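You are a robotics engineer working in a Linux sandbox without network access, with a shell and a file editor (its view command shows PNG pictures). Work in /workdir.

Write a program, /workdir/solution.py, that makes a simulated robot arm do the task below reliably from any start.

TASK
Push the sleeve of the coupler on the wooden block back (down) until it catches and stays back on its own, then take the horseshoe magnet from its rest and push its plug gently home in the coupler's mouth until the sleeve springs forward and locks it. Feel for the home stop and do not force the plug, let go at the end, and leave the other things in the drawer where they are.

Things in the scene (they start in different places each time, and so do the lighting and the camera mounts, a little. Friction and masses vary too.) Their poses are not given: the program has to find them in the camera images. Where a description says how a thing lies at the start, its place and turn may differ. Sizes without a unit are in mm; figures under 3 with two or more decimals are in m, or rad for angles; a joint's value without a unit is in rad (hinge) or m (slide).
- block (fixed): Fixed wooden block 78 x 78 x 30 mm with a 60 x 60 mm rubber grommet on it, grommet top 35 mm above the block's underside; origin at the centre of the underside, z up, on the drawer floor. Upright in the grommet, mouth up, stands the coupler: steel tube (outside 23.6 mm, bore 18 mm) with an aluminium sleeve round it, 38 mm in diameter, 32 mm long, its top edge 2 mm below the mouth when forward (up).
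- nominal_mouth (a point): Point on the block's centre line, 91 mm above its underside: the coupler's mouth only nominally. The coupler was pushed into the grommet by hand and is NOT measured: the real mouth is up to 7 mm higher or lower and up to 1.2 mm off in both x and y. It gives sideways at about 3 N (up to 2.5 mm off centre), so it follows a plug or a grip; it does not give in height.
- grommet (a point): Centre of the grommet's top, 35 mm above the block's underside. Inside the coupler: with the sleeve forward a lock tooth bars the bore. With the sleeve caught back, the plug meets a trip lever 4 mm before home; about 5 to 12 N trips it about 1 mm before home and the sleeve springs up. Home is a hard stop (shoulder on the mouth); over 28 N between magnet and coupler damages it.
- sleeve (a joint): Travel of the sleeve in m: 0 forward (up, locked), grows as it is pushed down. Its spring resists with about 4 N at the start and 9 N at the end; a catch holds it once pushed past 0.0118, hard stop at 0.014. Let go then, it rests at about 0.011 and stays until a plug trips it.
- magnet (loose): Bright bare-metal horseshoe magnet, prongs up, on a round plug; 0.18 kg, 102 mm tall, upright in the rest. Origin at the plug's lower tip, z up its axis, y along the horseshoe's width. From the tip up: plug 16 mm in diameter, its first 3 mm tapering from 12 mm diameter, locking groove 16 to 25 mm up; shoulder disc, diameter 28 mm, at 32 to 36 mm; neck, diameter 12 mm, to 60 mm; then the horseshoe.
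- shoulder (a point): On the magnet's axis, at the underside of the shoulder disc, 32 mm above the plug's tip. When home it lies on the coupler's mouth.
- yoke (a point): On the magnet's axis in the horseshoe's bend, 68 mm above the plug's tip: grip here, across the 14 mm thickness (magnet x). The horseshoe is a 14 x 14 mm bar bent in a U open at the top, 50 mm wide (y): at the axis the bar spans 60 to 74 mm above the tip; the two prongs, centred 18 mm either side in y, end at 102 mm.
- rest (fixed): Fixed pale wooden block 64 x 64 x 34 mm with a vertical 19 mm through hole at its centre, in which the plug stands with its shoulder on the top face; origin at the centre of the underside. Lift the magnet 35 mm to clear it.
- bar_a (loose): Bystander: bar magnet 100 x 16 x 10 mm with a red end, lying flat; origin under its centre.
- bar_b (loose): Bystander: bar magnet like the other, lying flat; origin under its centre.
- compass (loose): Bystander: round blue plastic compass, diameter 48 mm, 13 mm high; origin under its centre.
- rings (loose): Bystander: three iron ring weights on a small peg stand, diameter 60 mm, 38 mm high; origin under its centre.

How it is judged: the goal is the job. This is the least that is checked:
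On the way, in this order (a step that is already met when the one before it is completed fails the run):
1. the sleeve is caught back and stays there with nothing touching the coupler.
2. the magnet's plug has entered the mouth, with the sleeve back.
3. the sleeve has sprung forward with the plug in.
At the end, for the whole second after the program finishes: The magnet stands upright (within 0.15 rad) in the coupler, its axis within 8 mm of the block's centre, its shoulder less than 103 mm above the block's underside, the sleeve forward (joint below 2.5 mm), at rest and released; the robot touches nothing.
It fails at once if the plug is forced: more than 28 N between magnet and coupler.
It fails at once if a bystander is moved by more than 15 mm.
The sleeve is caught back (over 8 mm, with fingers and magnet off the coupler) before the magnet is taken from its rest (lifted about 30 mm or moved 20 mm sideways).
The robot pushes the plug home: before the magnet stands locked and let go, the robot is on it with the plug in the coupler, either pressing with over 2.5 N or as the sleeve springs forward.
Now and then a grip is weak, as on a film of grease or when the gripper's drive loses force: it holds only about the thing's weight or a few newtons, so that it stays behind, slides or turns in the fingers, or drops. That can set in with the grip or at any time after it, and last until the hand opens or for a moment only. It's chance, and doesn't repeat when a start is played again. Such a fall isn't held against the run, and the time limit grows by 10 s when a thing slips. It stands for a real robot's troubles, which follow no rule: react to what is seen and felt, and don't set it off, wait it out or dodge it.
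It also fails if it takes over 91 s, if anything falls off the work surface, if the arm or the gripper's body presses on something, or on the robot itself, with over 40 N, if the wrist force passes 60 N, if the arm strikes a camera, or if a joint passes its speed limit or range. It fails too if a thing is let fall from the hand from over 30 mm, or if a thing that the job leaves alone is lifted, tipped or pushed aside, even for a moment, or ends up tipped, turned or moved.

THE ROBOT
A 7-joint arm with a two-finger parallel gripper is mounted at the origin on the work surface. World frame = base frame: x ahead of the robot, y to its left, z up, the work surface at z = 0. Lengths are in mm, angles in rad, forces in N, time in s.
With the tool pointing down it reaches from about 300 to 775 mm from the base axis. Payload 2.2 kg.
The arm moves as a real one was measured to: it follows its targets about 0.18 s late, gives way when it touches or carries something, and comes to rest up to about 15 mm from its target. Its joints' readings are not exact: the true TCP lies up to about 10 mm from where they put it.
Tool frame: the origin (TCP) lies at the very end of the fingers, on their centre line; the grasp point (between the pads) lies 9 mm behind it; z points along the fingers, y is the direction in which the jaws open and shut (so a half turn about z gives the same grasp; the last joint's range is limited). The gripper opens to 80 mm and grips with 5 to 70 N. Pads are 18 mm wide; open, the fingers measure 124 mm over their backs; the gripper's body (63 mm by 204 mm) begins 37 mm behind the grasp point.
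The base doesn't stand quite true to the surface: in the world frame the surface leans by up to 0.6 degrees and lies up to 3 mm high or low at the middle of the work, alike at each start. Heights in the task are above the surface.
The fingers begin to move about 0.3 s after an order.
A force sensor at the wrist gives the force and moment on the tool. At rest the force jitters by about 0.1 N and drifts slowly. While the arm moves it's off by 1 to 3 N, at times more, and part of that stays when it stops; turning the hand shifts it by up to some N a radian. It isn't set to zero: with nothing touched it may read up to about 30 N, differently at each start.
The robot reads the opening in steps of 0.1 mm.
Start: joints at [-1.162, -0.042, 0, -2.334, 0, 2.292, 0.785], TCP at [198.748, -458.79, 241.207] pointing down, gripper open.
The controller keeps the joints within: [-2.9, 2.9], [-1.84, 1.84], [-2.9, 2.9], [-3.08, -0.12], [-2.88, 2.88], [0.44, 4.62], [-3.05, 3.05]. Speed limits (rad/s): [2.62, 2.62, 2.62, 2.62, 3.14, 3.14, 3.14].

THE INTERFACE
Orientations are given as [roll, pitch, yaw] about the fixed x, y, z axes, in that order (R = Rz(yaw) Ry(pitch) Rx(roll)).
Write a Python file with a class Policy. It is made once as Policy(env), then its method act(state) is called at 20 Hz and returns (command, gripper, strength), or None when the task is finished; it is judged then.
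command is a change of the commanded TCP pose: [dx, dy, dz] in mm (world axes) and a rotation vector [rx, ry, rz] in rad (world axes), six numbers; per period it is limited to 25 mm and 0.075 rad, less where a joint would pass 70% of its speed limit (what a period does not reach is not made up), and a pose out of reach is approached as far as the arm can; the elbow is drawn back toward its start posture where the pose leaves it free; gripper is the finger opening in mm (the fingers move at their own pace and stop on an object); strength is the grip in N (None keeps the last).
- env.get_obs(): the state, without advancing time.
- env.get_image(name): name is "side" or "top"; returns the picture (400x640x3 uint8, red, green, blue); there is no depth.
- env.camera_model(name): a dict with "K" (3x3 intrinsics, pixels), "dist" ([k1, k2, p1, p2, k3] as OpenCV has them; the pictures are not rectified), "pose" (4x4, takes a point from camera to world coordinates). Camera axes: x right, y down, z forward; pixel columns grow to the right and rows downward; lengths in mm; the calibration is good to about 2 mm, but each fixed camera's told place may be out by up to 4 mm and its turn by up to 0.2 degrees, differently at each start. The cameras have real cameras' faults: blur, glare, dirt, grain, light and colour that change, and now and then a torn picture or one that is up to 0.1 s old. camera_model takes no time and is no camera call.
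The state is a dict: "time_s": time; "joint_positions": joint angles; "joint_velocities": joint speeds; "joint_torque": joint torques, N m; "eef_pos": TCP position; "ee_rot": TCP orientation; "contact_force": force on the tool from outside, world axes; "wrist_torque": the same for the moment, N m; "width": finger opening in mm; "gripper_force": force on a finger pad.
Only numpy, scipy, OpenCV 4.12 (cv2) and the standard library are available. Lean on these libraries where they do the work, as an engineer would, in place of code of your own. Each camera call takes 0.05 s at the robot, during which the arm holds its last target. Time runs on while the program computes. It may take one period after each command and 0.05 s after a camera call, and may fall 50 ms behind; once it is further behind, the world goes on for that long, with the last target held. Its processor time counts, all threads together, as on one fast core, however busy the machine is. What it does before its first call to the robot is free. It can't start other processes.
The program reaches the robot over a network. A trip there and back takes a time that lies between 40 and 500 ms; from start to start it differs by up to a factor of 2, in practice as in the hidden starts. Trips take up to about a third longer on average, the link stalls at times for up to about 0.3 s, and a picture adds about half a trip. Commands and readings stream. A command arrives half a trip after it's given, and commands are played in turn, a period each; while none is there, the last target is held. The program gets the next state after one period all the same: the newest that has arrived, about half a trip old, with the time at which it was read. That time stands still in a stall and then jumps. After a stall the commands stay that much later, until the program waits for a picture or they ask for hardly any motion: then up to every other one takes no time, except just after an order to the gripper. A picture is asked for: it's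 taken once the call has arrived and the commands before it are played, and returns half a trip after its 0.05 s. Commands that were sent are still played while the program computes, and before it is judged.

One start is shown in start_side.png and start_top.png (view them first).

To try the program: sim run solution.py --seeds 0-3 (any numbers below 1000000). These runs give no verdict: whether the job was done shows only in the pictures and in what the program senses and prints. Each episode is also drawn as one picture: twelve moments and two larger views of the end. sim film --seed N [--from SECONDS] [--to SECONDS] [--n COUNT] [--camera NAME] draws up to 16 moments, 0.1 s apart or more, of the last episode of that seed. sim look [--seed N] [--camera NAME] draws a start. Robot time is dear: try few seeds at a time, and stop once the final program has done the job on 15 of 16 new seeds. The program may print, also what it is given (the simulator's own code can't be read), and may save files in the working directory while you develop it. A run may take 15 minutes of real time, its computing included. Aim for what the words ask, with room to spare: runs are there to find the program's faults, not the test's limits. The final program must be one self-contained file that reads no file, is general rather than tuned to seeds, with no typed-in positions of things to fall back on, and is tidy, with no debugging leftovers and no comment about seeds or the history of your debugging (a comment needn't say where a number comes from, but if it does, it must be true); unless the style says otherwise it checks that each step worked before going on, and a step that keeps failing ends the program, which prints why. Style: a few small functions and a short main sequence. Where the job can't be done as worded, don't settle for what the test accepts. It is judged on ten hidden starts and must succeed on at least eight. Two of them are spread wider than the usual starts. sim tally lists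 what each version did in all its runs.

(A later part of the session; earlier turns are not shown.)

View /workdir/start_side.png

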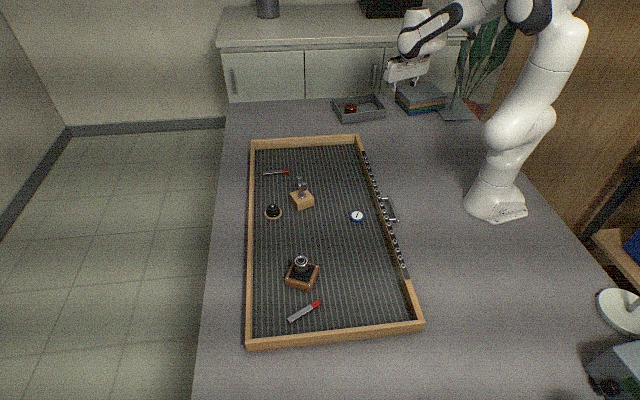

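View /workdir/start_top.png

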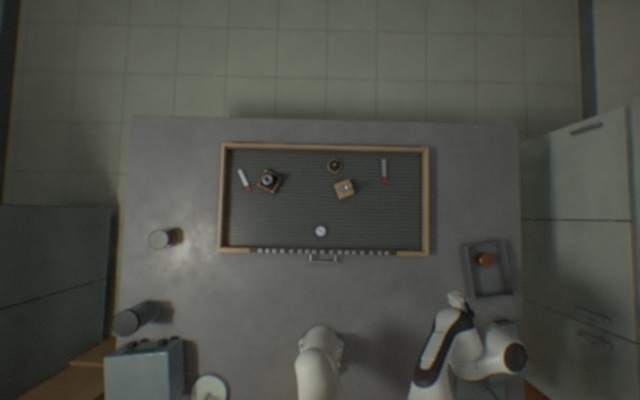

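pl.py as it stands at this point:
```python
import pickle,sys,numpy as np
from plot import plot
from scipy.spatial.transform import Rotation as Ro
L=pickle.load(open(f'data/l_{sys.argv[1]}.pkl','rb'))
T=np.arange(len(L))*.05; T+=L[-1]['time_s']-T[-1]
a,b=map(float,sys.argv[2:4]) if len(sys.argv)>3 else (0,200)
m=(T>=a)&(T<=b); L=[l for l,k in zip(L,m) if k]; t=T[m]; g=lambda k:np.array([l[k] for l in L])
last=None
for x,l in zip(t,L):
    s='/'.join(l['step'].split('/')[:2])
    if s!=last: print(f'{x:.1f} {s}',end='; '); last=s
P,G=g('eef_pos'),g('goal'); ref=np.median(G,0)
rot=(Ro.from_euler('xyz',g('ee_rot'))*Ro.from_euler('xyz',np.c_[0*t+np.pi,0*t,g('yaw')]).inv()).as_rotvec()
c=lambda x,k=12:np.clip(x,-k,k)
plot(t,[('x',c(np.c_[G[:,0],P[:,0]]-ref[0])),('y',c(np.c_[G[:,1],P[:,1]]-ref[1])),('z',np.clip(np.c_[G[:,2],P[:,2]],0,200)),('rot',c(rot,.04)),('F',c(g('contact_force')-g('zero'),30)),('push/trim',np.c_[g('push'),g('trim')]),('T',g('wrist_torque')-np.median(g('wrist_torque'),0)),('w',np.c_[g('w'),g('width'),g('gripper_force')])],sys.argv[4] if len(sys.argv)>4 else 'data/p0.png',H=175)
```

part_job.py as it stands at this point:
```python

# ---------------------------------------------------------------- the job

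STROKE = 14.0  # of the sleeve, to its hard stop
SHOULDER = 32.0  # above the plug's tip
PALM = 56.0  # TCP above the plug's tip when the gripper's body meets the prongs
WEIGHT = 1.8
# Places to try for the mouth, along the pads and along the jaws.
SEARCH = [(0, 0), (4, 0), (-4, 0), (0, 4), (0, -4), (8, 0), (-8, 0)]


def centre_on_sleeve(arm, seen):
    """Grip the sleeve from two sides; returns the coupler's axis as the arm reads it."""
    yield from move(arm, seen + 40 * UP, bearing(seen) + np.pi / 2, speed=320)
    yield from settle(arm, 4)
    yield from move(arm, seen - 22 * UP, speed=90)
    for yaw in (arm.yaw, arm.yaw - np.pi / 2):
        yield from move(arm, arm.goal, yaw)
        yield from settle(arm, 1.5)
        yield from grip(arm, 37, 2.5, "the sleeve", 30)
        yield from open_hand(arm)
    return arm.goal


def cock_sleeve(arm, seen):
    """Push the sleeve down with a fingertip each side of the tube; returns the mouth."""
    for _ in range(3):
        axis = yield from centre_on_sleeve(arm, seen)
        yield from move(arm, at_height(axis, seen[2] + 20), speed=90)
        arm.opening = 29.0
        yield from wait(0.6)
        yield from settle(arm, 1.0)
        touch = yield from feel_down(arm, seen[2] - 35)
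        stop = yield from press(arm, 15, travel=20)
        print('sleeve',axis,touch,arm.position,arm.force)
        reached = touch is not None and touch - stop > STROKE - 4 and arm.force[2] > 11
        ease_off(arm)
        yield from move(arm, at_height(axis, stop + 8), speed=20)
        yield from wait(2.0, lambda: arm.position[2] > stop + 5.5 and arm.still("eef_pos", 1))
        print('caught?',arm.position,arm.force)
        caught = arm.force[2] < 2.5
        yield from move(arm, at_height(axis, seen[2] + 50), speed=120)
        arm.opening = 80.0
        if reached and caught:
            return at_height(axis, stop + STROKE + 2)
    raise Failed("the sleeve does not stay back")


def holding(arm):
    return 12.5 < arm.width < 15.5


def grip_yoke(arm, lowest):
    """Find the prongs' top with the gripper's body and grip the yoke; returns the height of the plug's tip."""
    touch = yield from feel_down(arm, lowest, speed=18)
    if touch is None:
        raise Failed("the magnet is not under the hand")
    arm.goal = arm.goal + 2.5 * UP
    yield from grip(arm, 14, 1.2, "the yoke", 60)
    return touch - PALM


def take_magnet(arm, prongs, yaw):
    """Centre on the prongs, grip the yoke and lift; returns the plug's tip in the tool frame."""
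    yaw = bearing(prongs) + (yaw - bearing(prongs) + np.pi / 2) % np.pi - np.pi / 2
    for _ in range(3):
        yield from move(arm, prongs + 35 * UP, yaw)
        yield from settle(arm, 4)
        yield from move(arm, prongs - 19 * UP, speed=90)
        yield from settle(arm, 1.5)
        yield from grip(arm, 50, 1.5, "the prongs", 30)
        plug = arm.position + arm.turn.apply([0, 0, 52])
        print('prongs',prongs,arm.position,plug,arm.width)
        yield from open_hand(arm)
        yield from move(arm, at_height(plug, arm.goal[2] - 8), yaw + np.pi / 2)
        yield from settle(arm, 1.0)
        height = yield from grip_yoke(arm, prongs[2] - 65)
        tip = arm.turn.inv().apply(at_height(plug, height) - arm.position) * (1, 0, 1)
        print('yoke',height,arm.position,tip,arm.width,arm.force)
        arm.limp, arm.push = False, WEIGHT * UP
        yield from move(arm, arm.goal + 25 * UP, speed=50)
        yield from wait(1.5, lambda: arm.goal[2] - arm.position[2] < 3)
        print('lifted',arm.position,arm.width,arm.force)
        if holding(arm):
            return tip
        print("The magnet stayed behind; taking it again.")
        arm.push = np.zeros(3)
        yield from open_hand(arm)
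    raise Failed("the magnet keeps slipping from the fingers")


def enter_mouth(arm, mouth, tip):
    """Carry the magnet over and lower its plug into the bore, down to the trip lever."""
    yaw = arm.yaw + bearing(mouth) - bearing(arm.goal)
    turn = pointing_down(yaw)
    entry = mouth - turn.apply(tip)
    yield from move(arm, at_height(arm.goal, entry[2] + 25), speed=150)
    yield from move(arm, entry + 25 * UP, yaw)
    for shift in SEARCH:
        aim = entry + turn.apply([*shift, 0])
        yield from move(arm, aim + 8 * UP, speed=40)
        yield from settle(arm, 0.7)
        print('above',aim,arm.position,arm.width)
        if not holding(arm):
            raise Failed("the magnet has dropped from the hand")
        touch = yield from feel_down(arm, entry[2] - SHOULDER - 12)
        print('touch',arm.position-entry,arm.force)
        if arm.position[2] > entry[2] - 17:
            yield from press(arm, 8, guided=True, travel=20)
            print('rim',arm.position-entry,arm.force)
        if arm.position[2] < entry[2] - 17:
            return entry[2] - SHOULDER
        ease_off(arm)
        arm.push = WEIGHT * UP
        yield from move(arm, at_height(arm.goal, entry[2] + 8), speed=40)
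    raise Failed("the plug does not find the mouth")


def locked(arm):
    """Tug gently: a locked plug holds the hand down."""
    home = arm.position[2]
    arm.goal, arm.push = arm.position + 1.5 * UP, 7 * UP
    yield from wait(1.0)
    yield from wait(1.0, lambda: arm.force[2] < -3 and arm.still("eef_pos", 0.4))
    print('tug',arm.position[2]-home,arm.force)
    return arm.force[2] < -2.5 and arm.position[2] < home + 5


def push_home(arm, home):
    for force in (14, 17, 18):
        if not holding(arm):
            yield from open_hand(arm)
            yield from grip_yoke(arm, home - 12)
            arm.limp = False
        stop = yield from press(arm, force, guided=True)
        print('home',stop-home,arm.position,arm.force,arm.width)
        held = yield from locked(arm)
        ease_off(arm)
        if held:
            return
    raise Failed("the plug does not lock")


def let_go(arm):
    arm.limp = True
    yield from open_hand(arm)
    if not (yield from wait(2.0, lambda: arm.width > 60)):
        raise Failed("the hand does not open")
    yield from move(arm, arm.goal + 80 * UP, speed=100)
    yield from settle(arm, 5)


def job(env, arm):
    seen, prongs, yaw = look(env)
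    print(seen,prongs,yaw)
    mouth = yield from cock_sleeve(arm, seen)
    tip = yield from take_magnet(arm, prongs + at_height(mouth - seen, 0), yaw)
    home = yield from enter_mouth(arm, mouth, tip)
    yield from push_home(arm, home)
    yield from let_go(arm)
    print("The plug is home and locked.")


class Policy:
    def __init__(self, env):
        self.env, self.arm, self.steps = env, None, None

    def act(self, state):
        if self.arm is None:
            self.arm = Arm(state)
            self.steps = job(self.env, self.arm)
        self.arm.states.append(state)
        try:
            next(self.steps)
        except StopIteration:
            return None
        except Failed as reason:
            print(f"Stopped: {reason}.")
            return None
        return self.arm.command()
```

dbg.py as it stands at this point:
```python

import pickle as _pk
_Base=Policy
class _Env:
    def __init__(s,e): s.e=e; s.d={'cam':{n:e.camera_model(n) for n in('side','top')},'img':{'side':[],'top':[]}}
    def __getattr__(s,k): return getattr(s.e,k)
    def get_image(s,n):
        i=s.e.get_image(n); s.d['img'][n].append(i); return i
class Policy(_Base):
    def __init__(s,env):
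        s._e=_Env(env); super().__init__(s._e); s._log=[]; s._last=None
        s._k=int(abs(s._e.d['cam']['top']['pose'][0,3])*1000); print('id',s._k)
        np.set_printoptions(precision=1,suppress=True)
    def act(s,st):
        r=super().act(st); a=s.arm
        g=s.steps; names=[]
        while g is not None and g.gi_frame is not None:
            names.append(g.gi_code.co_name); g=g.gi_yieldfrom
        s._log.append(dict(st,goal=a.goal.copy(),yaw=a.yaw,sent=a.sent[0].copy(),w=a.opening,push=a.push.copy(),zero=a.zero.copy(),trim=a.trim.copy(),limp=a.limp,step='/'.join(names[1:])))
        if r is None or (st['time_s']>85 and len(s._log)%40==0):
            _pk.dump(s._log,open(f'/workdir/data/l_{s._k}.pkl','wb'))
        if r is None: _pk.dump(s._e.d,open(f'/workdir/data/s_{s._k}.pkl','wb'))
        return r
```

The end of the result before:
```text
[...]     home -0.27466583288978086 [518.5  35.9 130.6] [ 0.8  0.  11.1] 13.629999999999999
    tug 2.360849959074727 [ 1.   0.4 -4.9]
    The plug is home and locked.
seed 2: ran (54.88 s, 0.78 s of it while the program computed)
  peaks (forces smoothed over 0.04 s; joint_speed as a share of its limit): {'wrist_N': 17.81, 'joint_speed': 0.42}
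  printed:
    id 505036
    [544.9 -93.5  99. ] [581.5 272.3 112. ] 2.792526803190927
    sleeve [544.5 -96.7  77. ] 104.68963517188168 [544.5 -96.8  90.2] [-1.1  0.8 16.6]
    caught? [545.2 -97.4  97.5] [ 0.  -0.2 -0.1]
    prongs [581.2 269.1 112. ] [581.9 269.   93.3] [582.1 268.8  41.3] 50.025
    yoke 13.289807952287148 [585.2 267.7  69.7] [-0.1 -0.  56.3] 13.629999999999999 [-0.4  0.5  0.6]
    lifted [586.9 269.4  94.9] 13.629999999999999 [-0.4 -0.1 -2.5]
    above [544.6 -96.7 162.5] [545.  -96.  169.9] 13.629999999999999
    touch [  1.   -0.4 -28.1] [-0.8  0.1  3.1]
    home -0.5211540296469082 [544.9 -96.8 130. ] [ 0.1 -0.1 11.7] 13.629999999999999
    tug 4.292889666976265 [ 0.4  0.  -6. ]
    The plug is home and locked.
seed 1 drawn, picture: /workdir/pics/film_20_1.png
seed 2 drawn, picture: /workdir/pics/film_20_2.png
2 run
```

```bash
cd /workdir; python3 pl.py 505036 3 30; echo; python3 pl.py 505036 30 70 data/p1.png
```

View /workdir/data/p0.png

View /workdir/data/p1.png

View /workdir/pics/film_20_1.png

```text
3.0 cock_sleeve/centre_on_sleeve; 13.9 cock_sleeve/move; 14.6 cock_sleeve/wait; 15.2 cock_sleeve/settle; 15.7 cock_sleeve/feel_down; 17.5 cock_sleeve/press; 20.2 cock_sleeve/move; 20.9 cock_sleeve/wait; 21.7 cock_sleeve/move; 22.4 take_magnet/move; 24.1 take_magnet/settle; 25.2 take_magnet/move; 26.0 take_magnet/settle; 27.1 take_magnet/grip; 28.6 take_magnet/open_hand; 29.2 take_magnet/move; 
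30.0 take_magnet/move; 30.7 take_magnet/settle; 31.5 take_magnet/grip_yoke; 37.7 take_magnet/move; 38.5 take_magnet/wait; 39.0 enter_mouth/move; 42.3 enter_mouth/settle; 44.3 enter_mouth/feel_down; 47.5 push_home/press; 48.8 push_home/locked; 49.8 let_go/open_hand; 50.4 let_go/wait; 51.1 let_go/move; 52.1 let_go/settle; 53.0 ;
```

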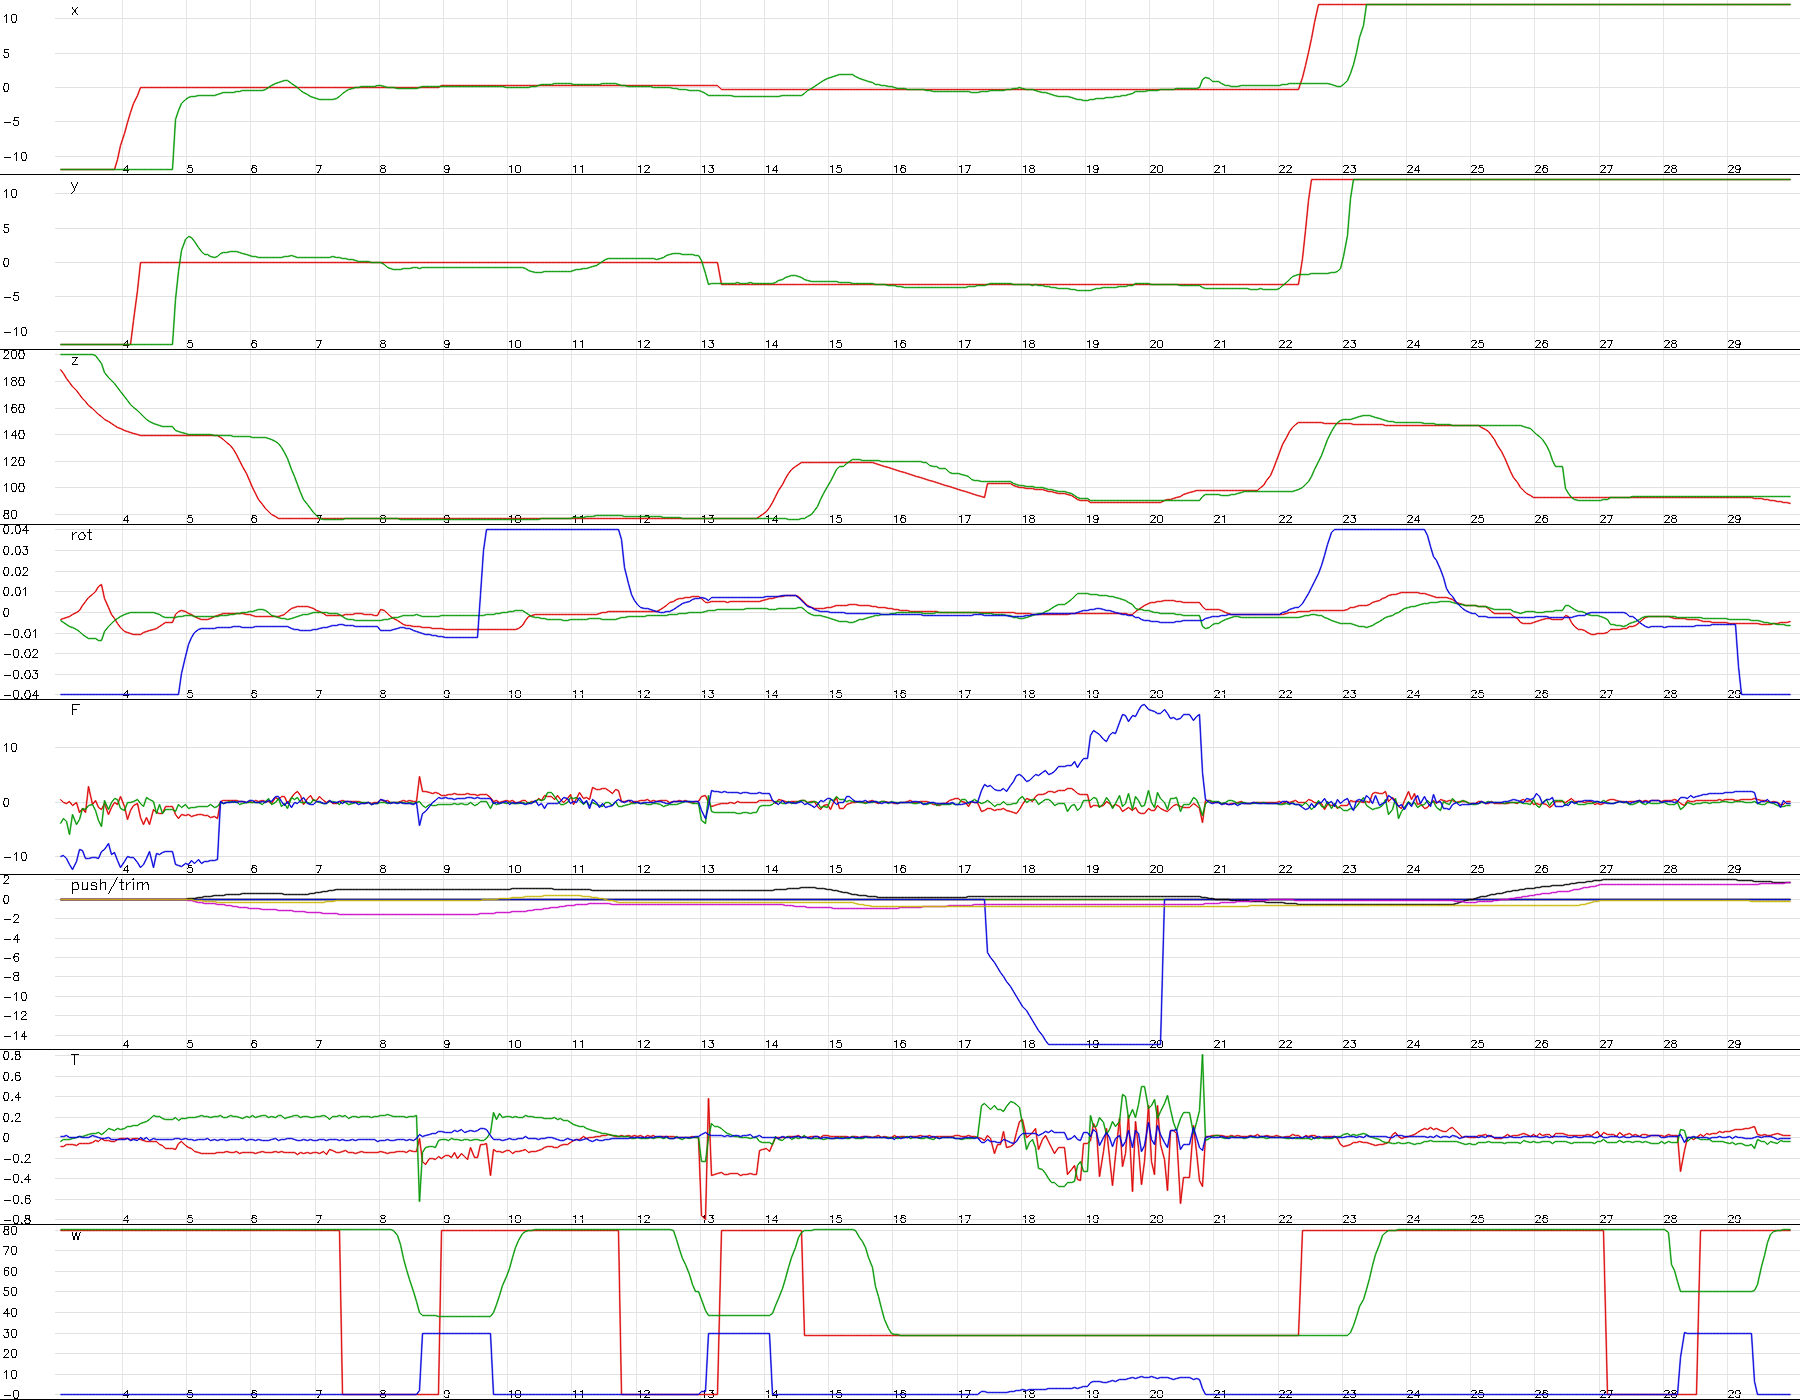

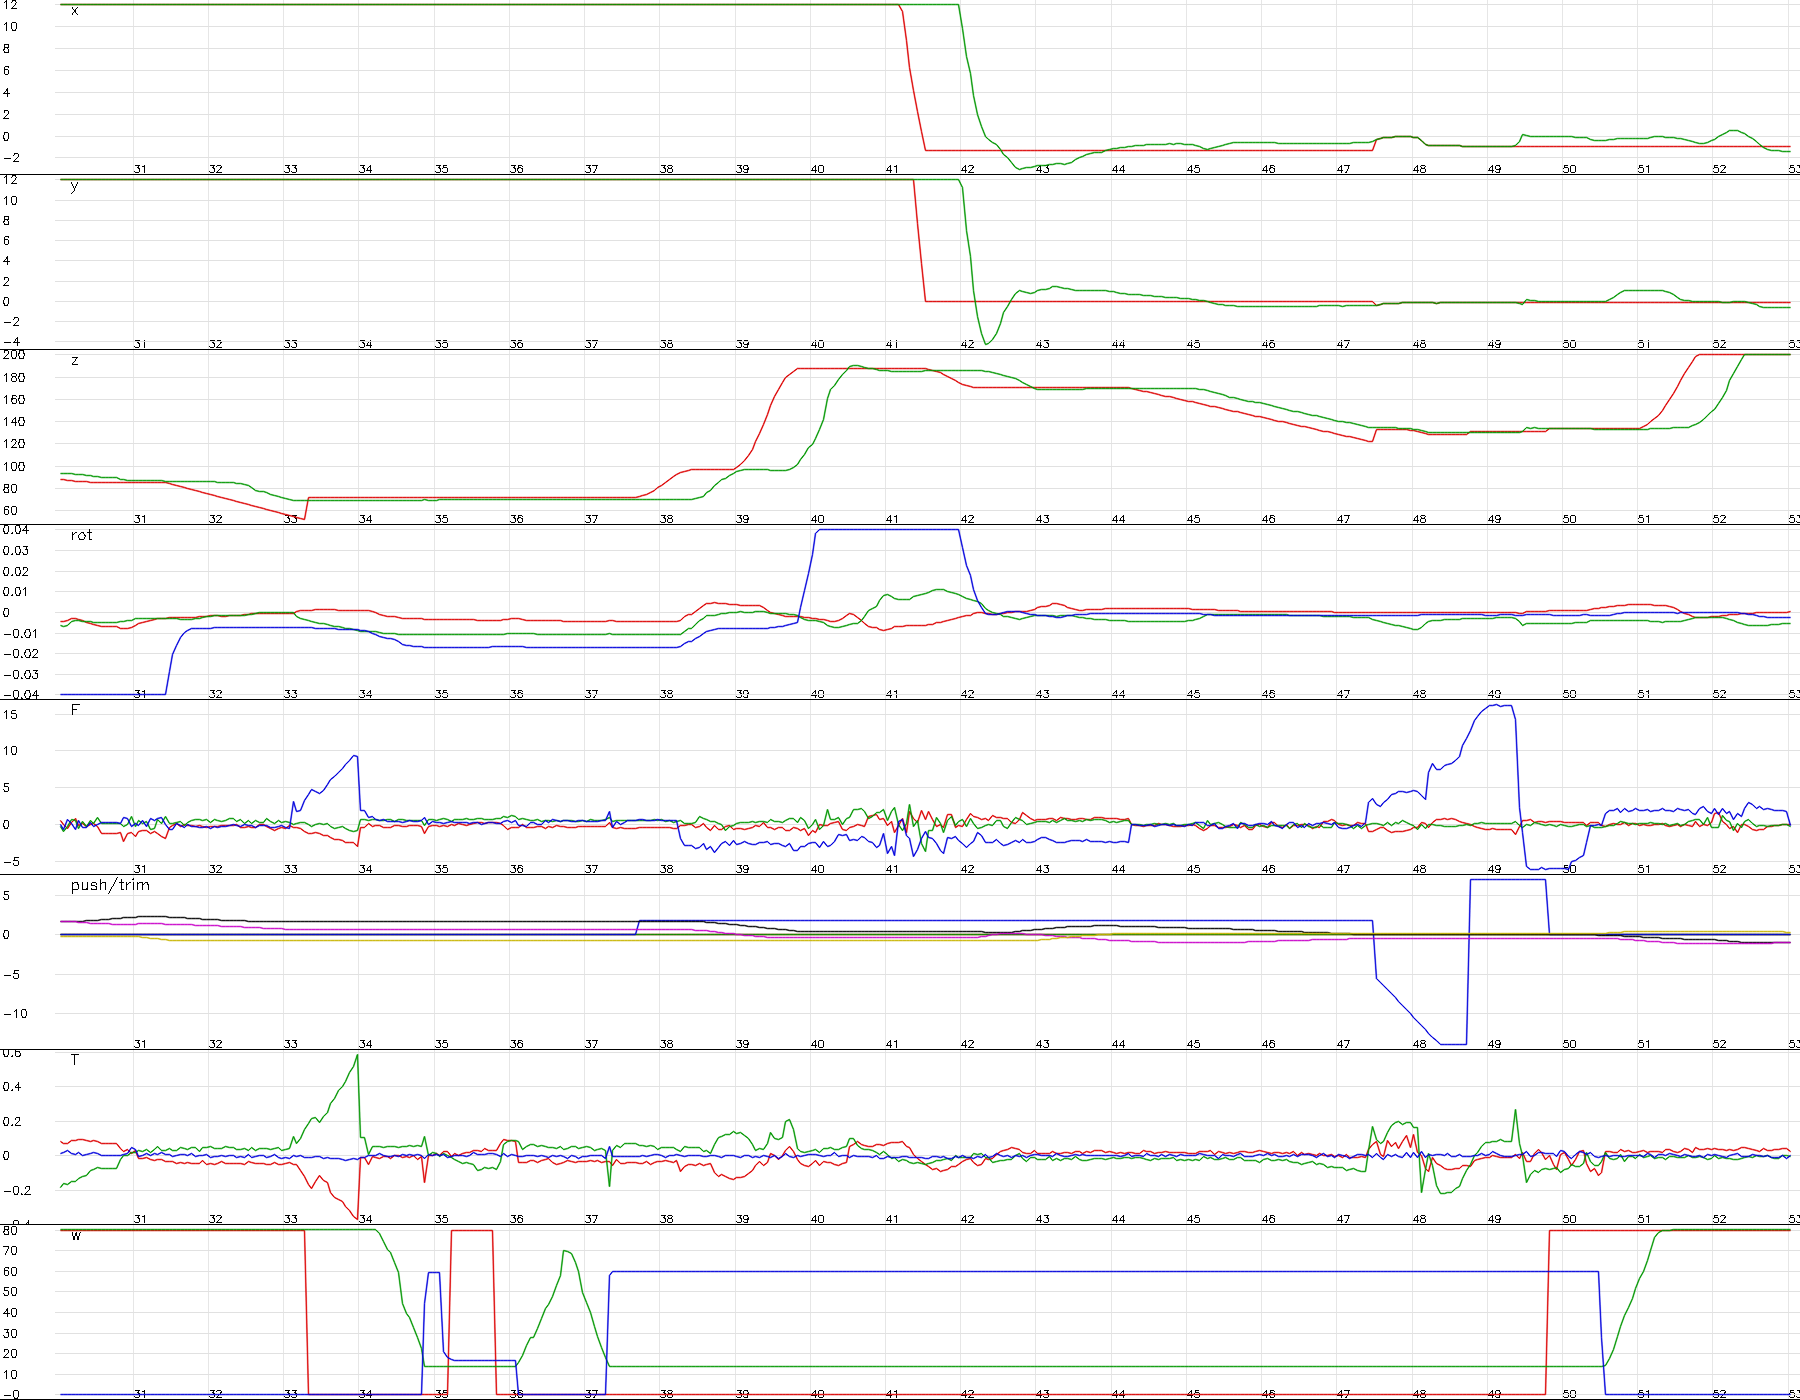

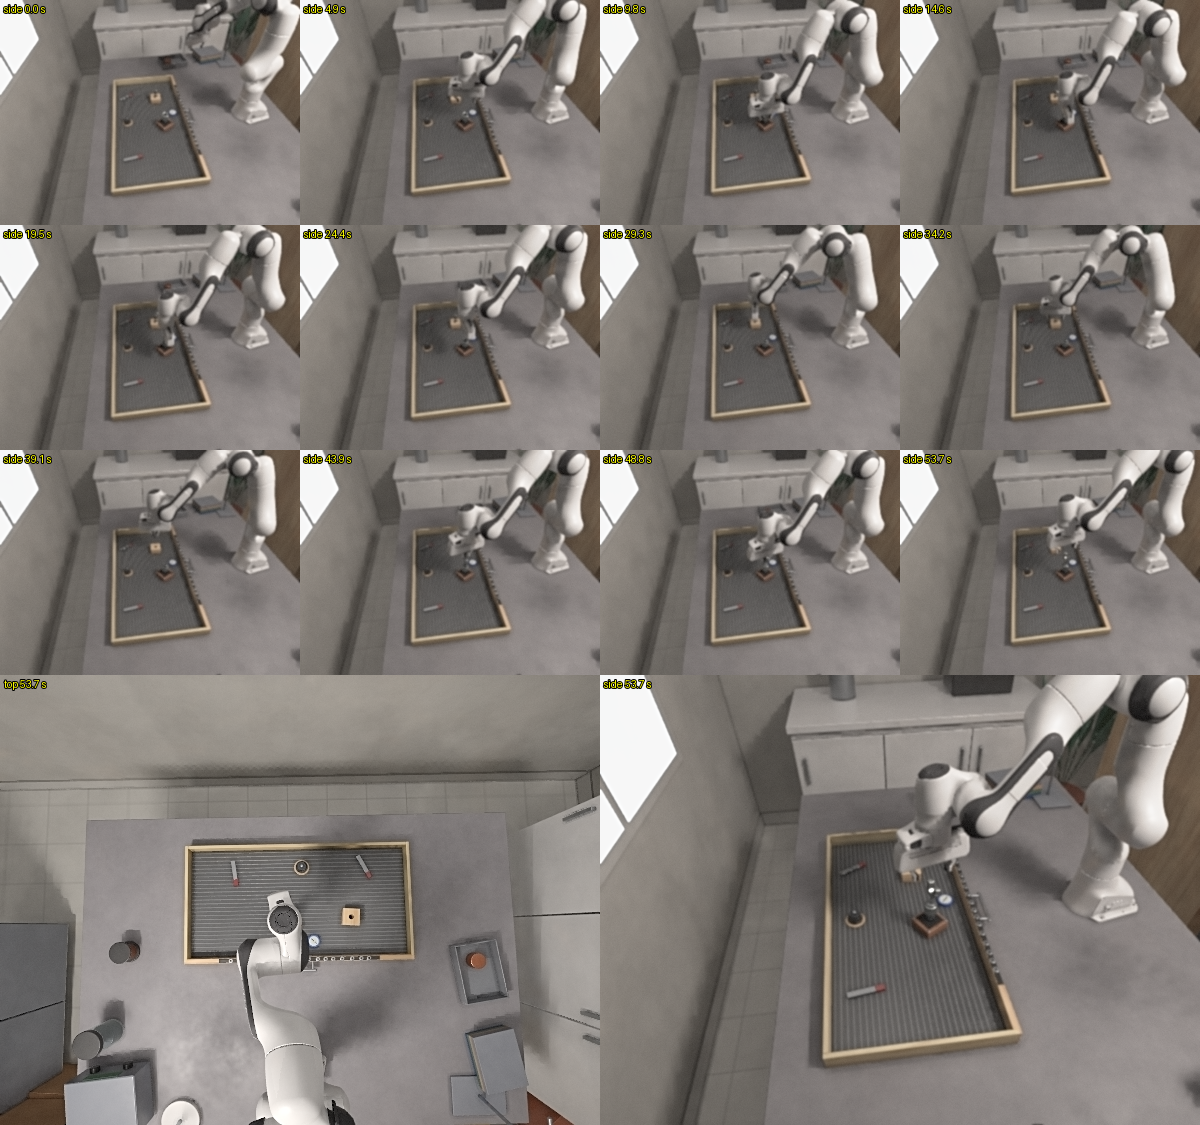

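```bash
cd /workdir; python3 - <<'E'
s=open('part_job.py').read()
s=s.replace('''    arm.goal, arm.push = arm.position + 1.5 * UP, 7 * UP
    yield from wait(1.0)
''','''    arm.goal = arm.position + 1.5 * UP
    for pull in np.linspace(0, 8, 16):
        arm.push = pull * UP
        yield
    yield from wait(0.6)
''')
s=s.replace("arm.position[2] < home + 5","arm.position[2] < home + 8")
s=s.replace('''def let_go(arm):
    arm.limp = True
''','''def let_go(arm):
    yield from press(arm, 5, guided=True)
    ease_off(arm)
    arm.limp = True
''')
open('part_job.py','w').write(s)
s=open('dbg.py').read()
s=s.replace("        if r is None or","""        if len(s._log)>1 and a.opening==0 and s._log[-2]['gripper_force']>a.strength*.9>=st['gripper_force']: print('!! force sag',round(st['time_s'],1),st['gripper_force'],st['width'],names)
        if r is None or""")
open('dbg.py','w').write(s)
E
cat part_vision.py part_arm.py part_job.py dbg.py > t.py; sim run t.py --seeds 3-8
```

```text
seed 3: ran (57.53 s, 0.22 s of it while the program computed)
  peaks (forces smoothed over 0.04 s; joint_speed as a share of its limit): {'wrist_N': 19.27, 'joint_speed': 0.42}
  printed:
    id 519353
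    [552.9  76.5  99. ] [ 552.5 -260.1  112. ] 2.792526803190927
    sleeve [556.3  75.6  77. ] 102.64659959737894 [556.5  75.8  88.1] [-2.7 -0.4 19.1]
    caught? [556.7  75.7  94.6] [ 0.2 -0.  -0.1]
    prongs [ 555.9 -260.9  112. ] [ 556.9 -260.7   92.1] [ 557.2 -260.4   40.1] 49.88
    yoke 15.862090363340627 [ 558.1 -262.1   73. ] [ 1.7 -0.  57.1] 13.629999999999999 [-0.2 -0.7 -0.2]
    lifted [ 559.2 -261.9   96.9] 13.629999999999999 [-1.8 -1.5 -1.8]
    above [556.7  73.9 161.2] [557.2  73.2 168.4] 13.629999999999999
    touch [  2.    1.2 -28.5] [0.4 0.7 3.1]
    home -0.7595101786395162 [558.3  74.6 128.4] [ 1.4  0.6 11. ] 13.629999999999999
    tug 4.10514033823452 [ 0.4  0.5 -4.1]
    The plug is home and locked.
seed 4: ran (56.48 s, 0.52 s of it while the program computed)
  peaks (forces smoothed over 0.04 s; joint_speed as a share of its limit): {'wrist_N': 16.66, 'joint_speed': 0.42}
  printed:
    id 497671
    [ 586.1 -219.4   99. ] [548.7  71.3 112. ] 2.792526803190927
    sleeve [ 588.9 -224.6   77. ] 107.93372148663913 [ 588.2 -224.9   93.4] [-0.3  0.  13.6]
    caught? [ 588.9 -225.4  100. ] [ 0.2  0.3 -0.1]
    prongs [551.5  66.1 112. ] [551.4  66.6  93.8] [551.5  66.6  41.8] 49.88
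    yoke 13.879660283132012 [554.3  66.4  69.9] [-0.8 -0.  56. ] 13.629999999999999 [2.2 0.6 0.1]
    lifted [557.   65.8  94.9] 13.629999999999999 [ 0.1  0.6 -1.7]
    above [ 589.5 -224.1  165.4] [ 590.2 -224.1  172.8] 13.629999999999999
    touch [  0.4  -0.7 -27.7] [-0.3 -0.3  2.8]
    home -0.21279781371652007 [ 590.1 -224.8  133.2] [ 0.9 -0.7 11.2] 13.629999999999999
    tug 2.3214570099051457 [-0.6 -0.7 -3.3]
    The plug is home and locked.
seed 5: ran (57.23 s, 0.46 s of it while the program computed)
  peaks (forces smoothed over 0.04 s; joint_speed as a share of its limit): {'wrist_N': 17.38, 'joint_speed': 0.42}
  printed:
    id 506311
    [483.7 211.   99. ] [566.3 -41.1 112. ] 2.792526803190927
    sleeve [486.1 208.5  77. ] 106.84801713747751 [487.2 208.8  92.3] [-0.1  0.6 15.9]
    caught? [486.2 208.8  99.2] [ 0.   0.1 -0. ]
    prongs [568.7 -43.6 112. ] [569.4 -43.6  92.6] [569.6 -43.2  40.6] 50.17
    yoke 14.467166011009752 [572.8 -43.5  70.7] [-0.8 -0.  56.2] 13.629999999999999 [0.2 0.3 0.9]
    lifted [574.  -44.9  96.2] 13.629999999999999 [-0.6 -0.2 -1.6]
    above [486.  209.2 164.5] [486.4 208.6 172.5] 13.629999999999999
    touch [  1.5   1.9 -28. ] [-0.2  0.9  3.3]
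    home -0.40299822826781906 [487.2 211.1 132.1] [ 0.4  1.2 11.9] 13.629999999999999
    tug 2.450138501596939 [-0.1  0.8 -4.7]
    The plug is home and locked.
seed 6: ran (53.97 s, 0.36 s of it while the program computed)
  peaks (forces smoothed over 0.04 s; joint_speed as a share of its limit): {'wrist_N': 16.93, 'joint_speed': 0.43}
  printed:
    id 534066
    [ 642.8 -210.2   99. ] [694.1 142.  112. ] 2.443460952792061
    sleeve [ 644.3 -213.9   77. ] 111.17651514754145 [ 644.  -214.    96.5] [-0.5  0.3 15.8]
    caught? [ 644.8 -214.9  102.1] [-0.1  0.   0.3]
    prongs [695.5 138.3 112. ] [696.4 138.2  92.7] [696.5 138.2  40.7] 49.88
    yoke 15.146480324281583 [699.7 137.   71.5] [-1.2 -0.  56.3] 13.629999999999999 [ 0.1 -0.6  0.4]
    lifted [701.  136.5  97. ] 13.629999999999999 [ 0.5 -0.3 -2.8]
    above [ 645.4 -213.5  168.8] [ 645.5 -212.5  176.3] 13.629999999999999
    touch [  0.9  -0.6 -27.9] [-0.   0.1  2.6]
    home -0.3800307436736716 [ 646.2 -214.2  136.4] [ 0.4 -0.1 11.6] 13.629999999999999
    tug 2.3541901975846997 [-0.1  0.3 -4. ]
    The plug is home and locked.
seed 7: ran (51.33 s, 0.16 s of it while the program computed)
  peaks (forces smoothed over 0.04 s; joint_speed as a share of its limit): {'wrist_N': 16.4, 'joint_speed': 0.42}
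  printed:
    id 495208
    [525.  286.1  99. ] [562.2 -19.6 112. ] 0.0
    sleeve [528.5 283.6  77. ] 99.85926836379383 [529.6 283.7  85.1] [-0.3  0.2 14.7]
    caught? [528.9 284.   92.4] [-0.  -0.  -0.1]
    prongs [565.7 -22.1 112. ] [565.1 -21.7  92.6] [565.2 -21.4  40.6] 49.88
    yoke 14.266839696884205 [567.1 -22.1  70.7] [ 1.1 -0.  56.4] 13.629999999999999 [-0.1  0.1 -0.3]
    lifted [568.3 -22.2  96.2] 13.629999999999999 [-1.  -0.4 -1.9]
    above [529.  282.7 157.5] [529.7 282.2 164.9] 13.629999999999999
    touch [  0.7   1.4 -28.2] [-0.2  0.6  3.2]
    home -0.5439021835199327 [529.3 283.9 125. ] [ 0.2  0.9 11.1] 13.629999999999999
    tug 2.397967056289147 [-0.5  0.4 -4.4]
    The plug is home and locked.
seed 8: ran (53.16 s, 0.27 s of it while the program computed)
  peaks (forces smoothed over 0.04 s; joint_speed as a share of its limit): {'wrist_N': 18.2, 'joint_speed': 0.42}
  printed:
    id 525883
    [576.1  -7.2  99. ] [637.  226.7 112. ] 2.792526803190927
    sleeve [580.5  -7.8  77. ] 97.88338496637337 [579.7  -7.3  83.5] [-0.8 -0.6 13. ]
    caught? [581.1  -6.2  89.7] [ 0.2 -0.8 -0.1]
    prongs [641.4 226.2 112. ] [642.3 225.9  93. ] [642.4 226.   41. ] 50.025
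    yoke 14.128378453911537 [644.7 226.2  70.4] [-1.  -0.  56.3] 13.629999999999999 [-0.5  0.2  0.6]
    lifted [646.5 225.5  96.6] 13.629999999999999 [-0.7  0.  -1.7]
    above [581.1  -7.  155.8] [581.4  -6.5 164. ] 13.629999999999999
    touch [  1.2  -0.4 -28.1] [-0.2 -0.2  2.5]
    home -0.5570794923645224 [582.5  -6.6 123.2] [ 0.4 -0.  11.6] 13.629999999999999
    tug 2.216014539551196 [-0.2  0.1 -4.1]
    The plug is home and locked.
seed 3 drawn, picture: /workdir/pics/film_26_3.png
seed 4 drawn, picture: /workdir/pics/film_26_4.png
seed 5 drawn, picture: /workdir/pics/film_26_5.png
seed 6 drawn, picture: /workdir/pics/film_26_6.png
seed 7 drawn, picture: /workdir/pics/film_26_7.png
seed 8 drawn, picture: /workdir/pics/film_26_8.png
6 run
```

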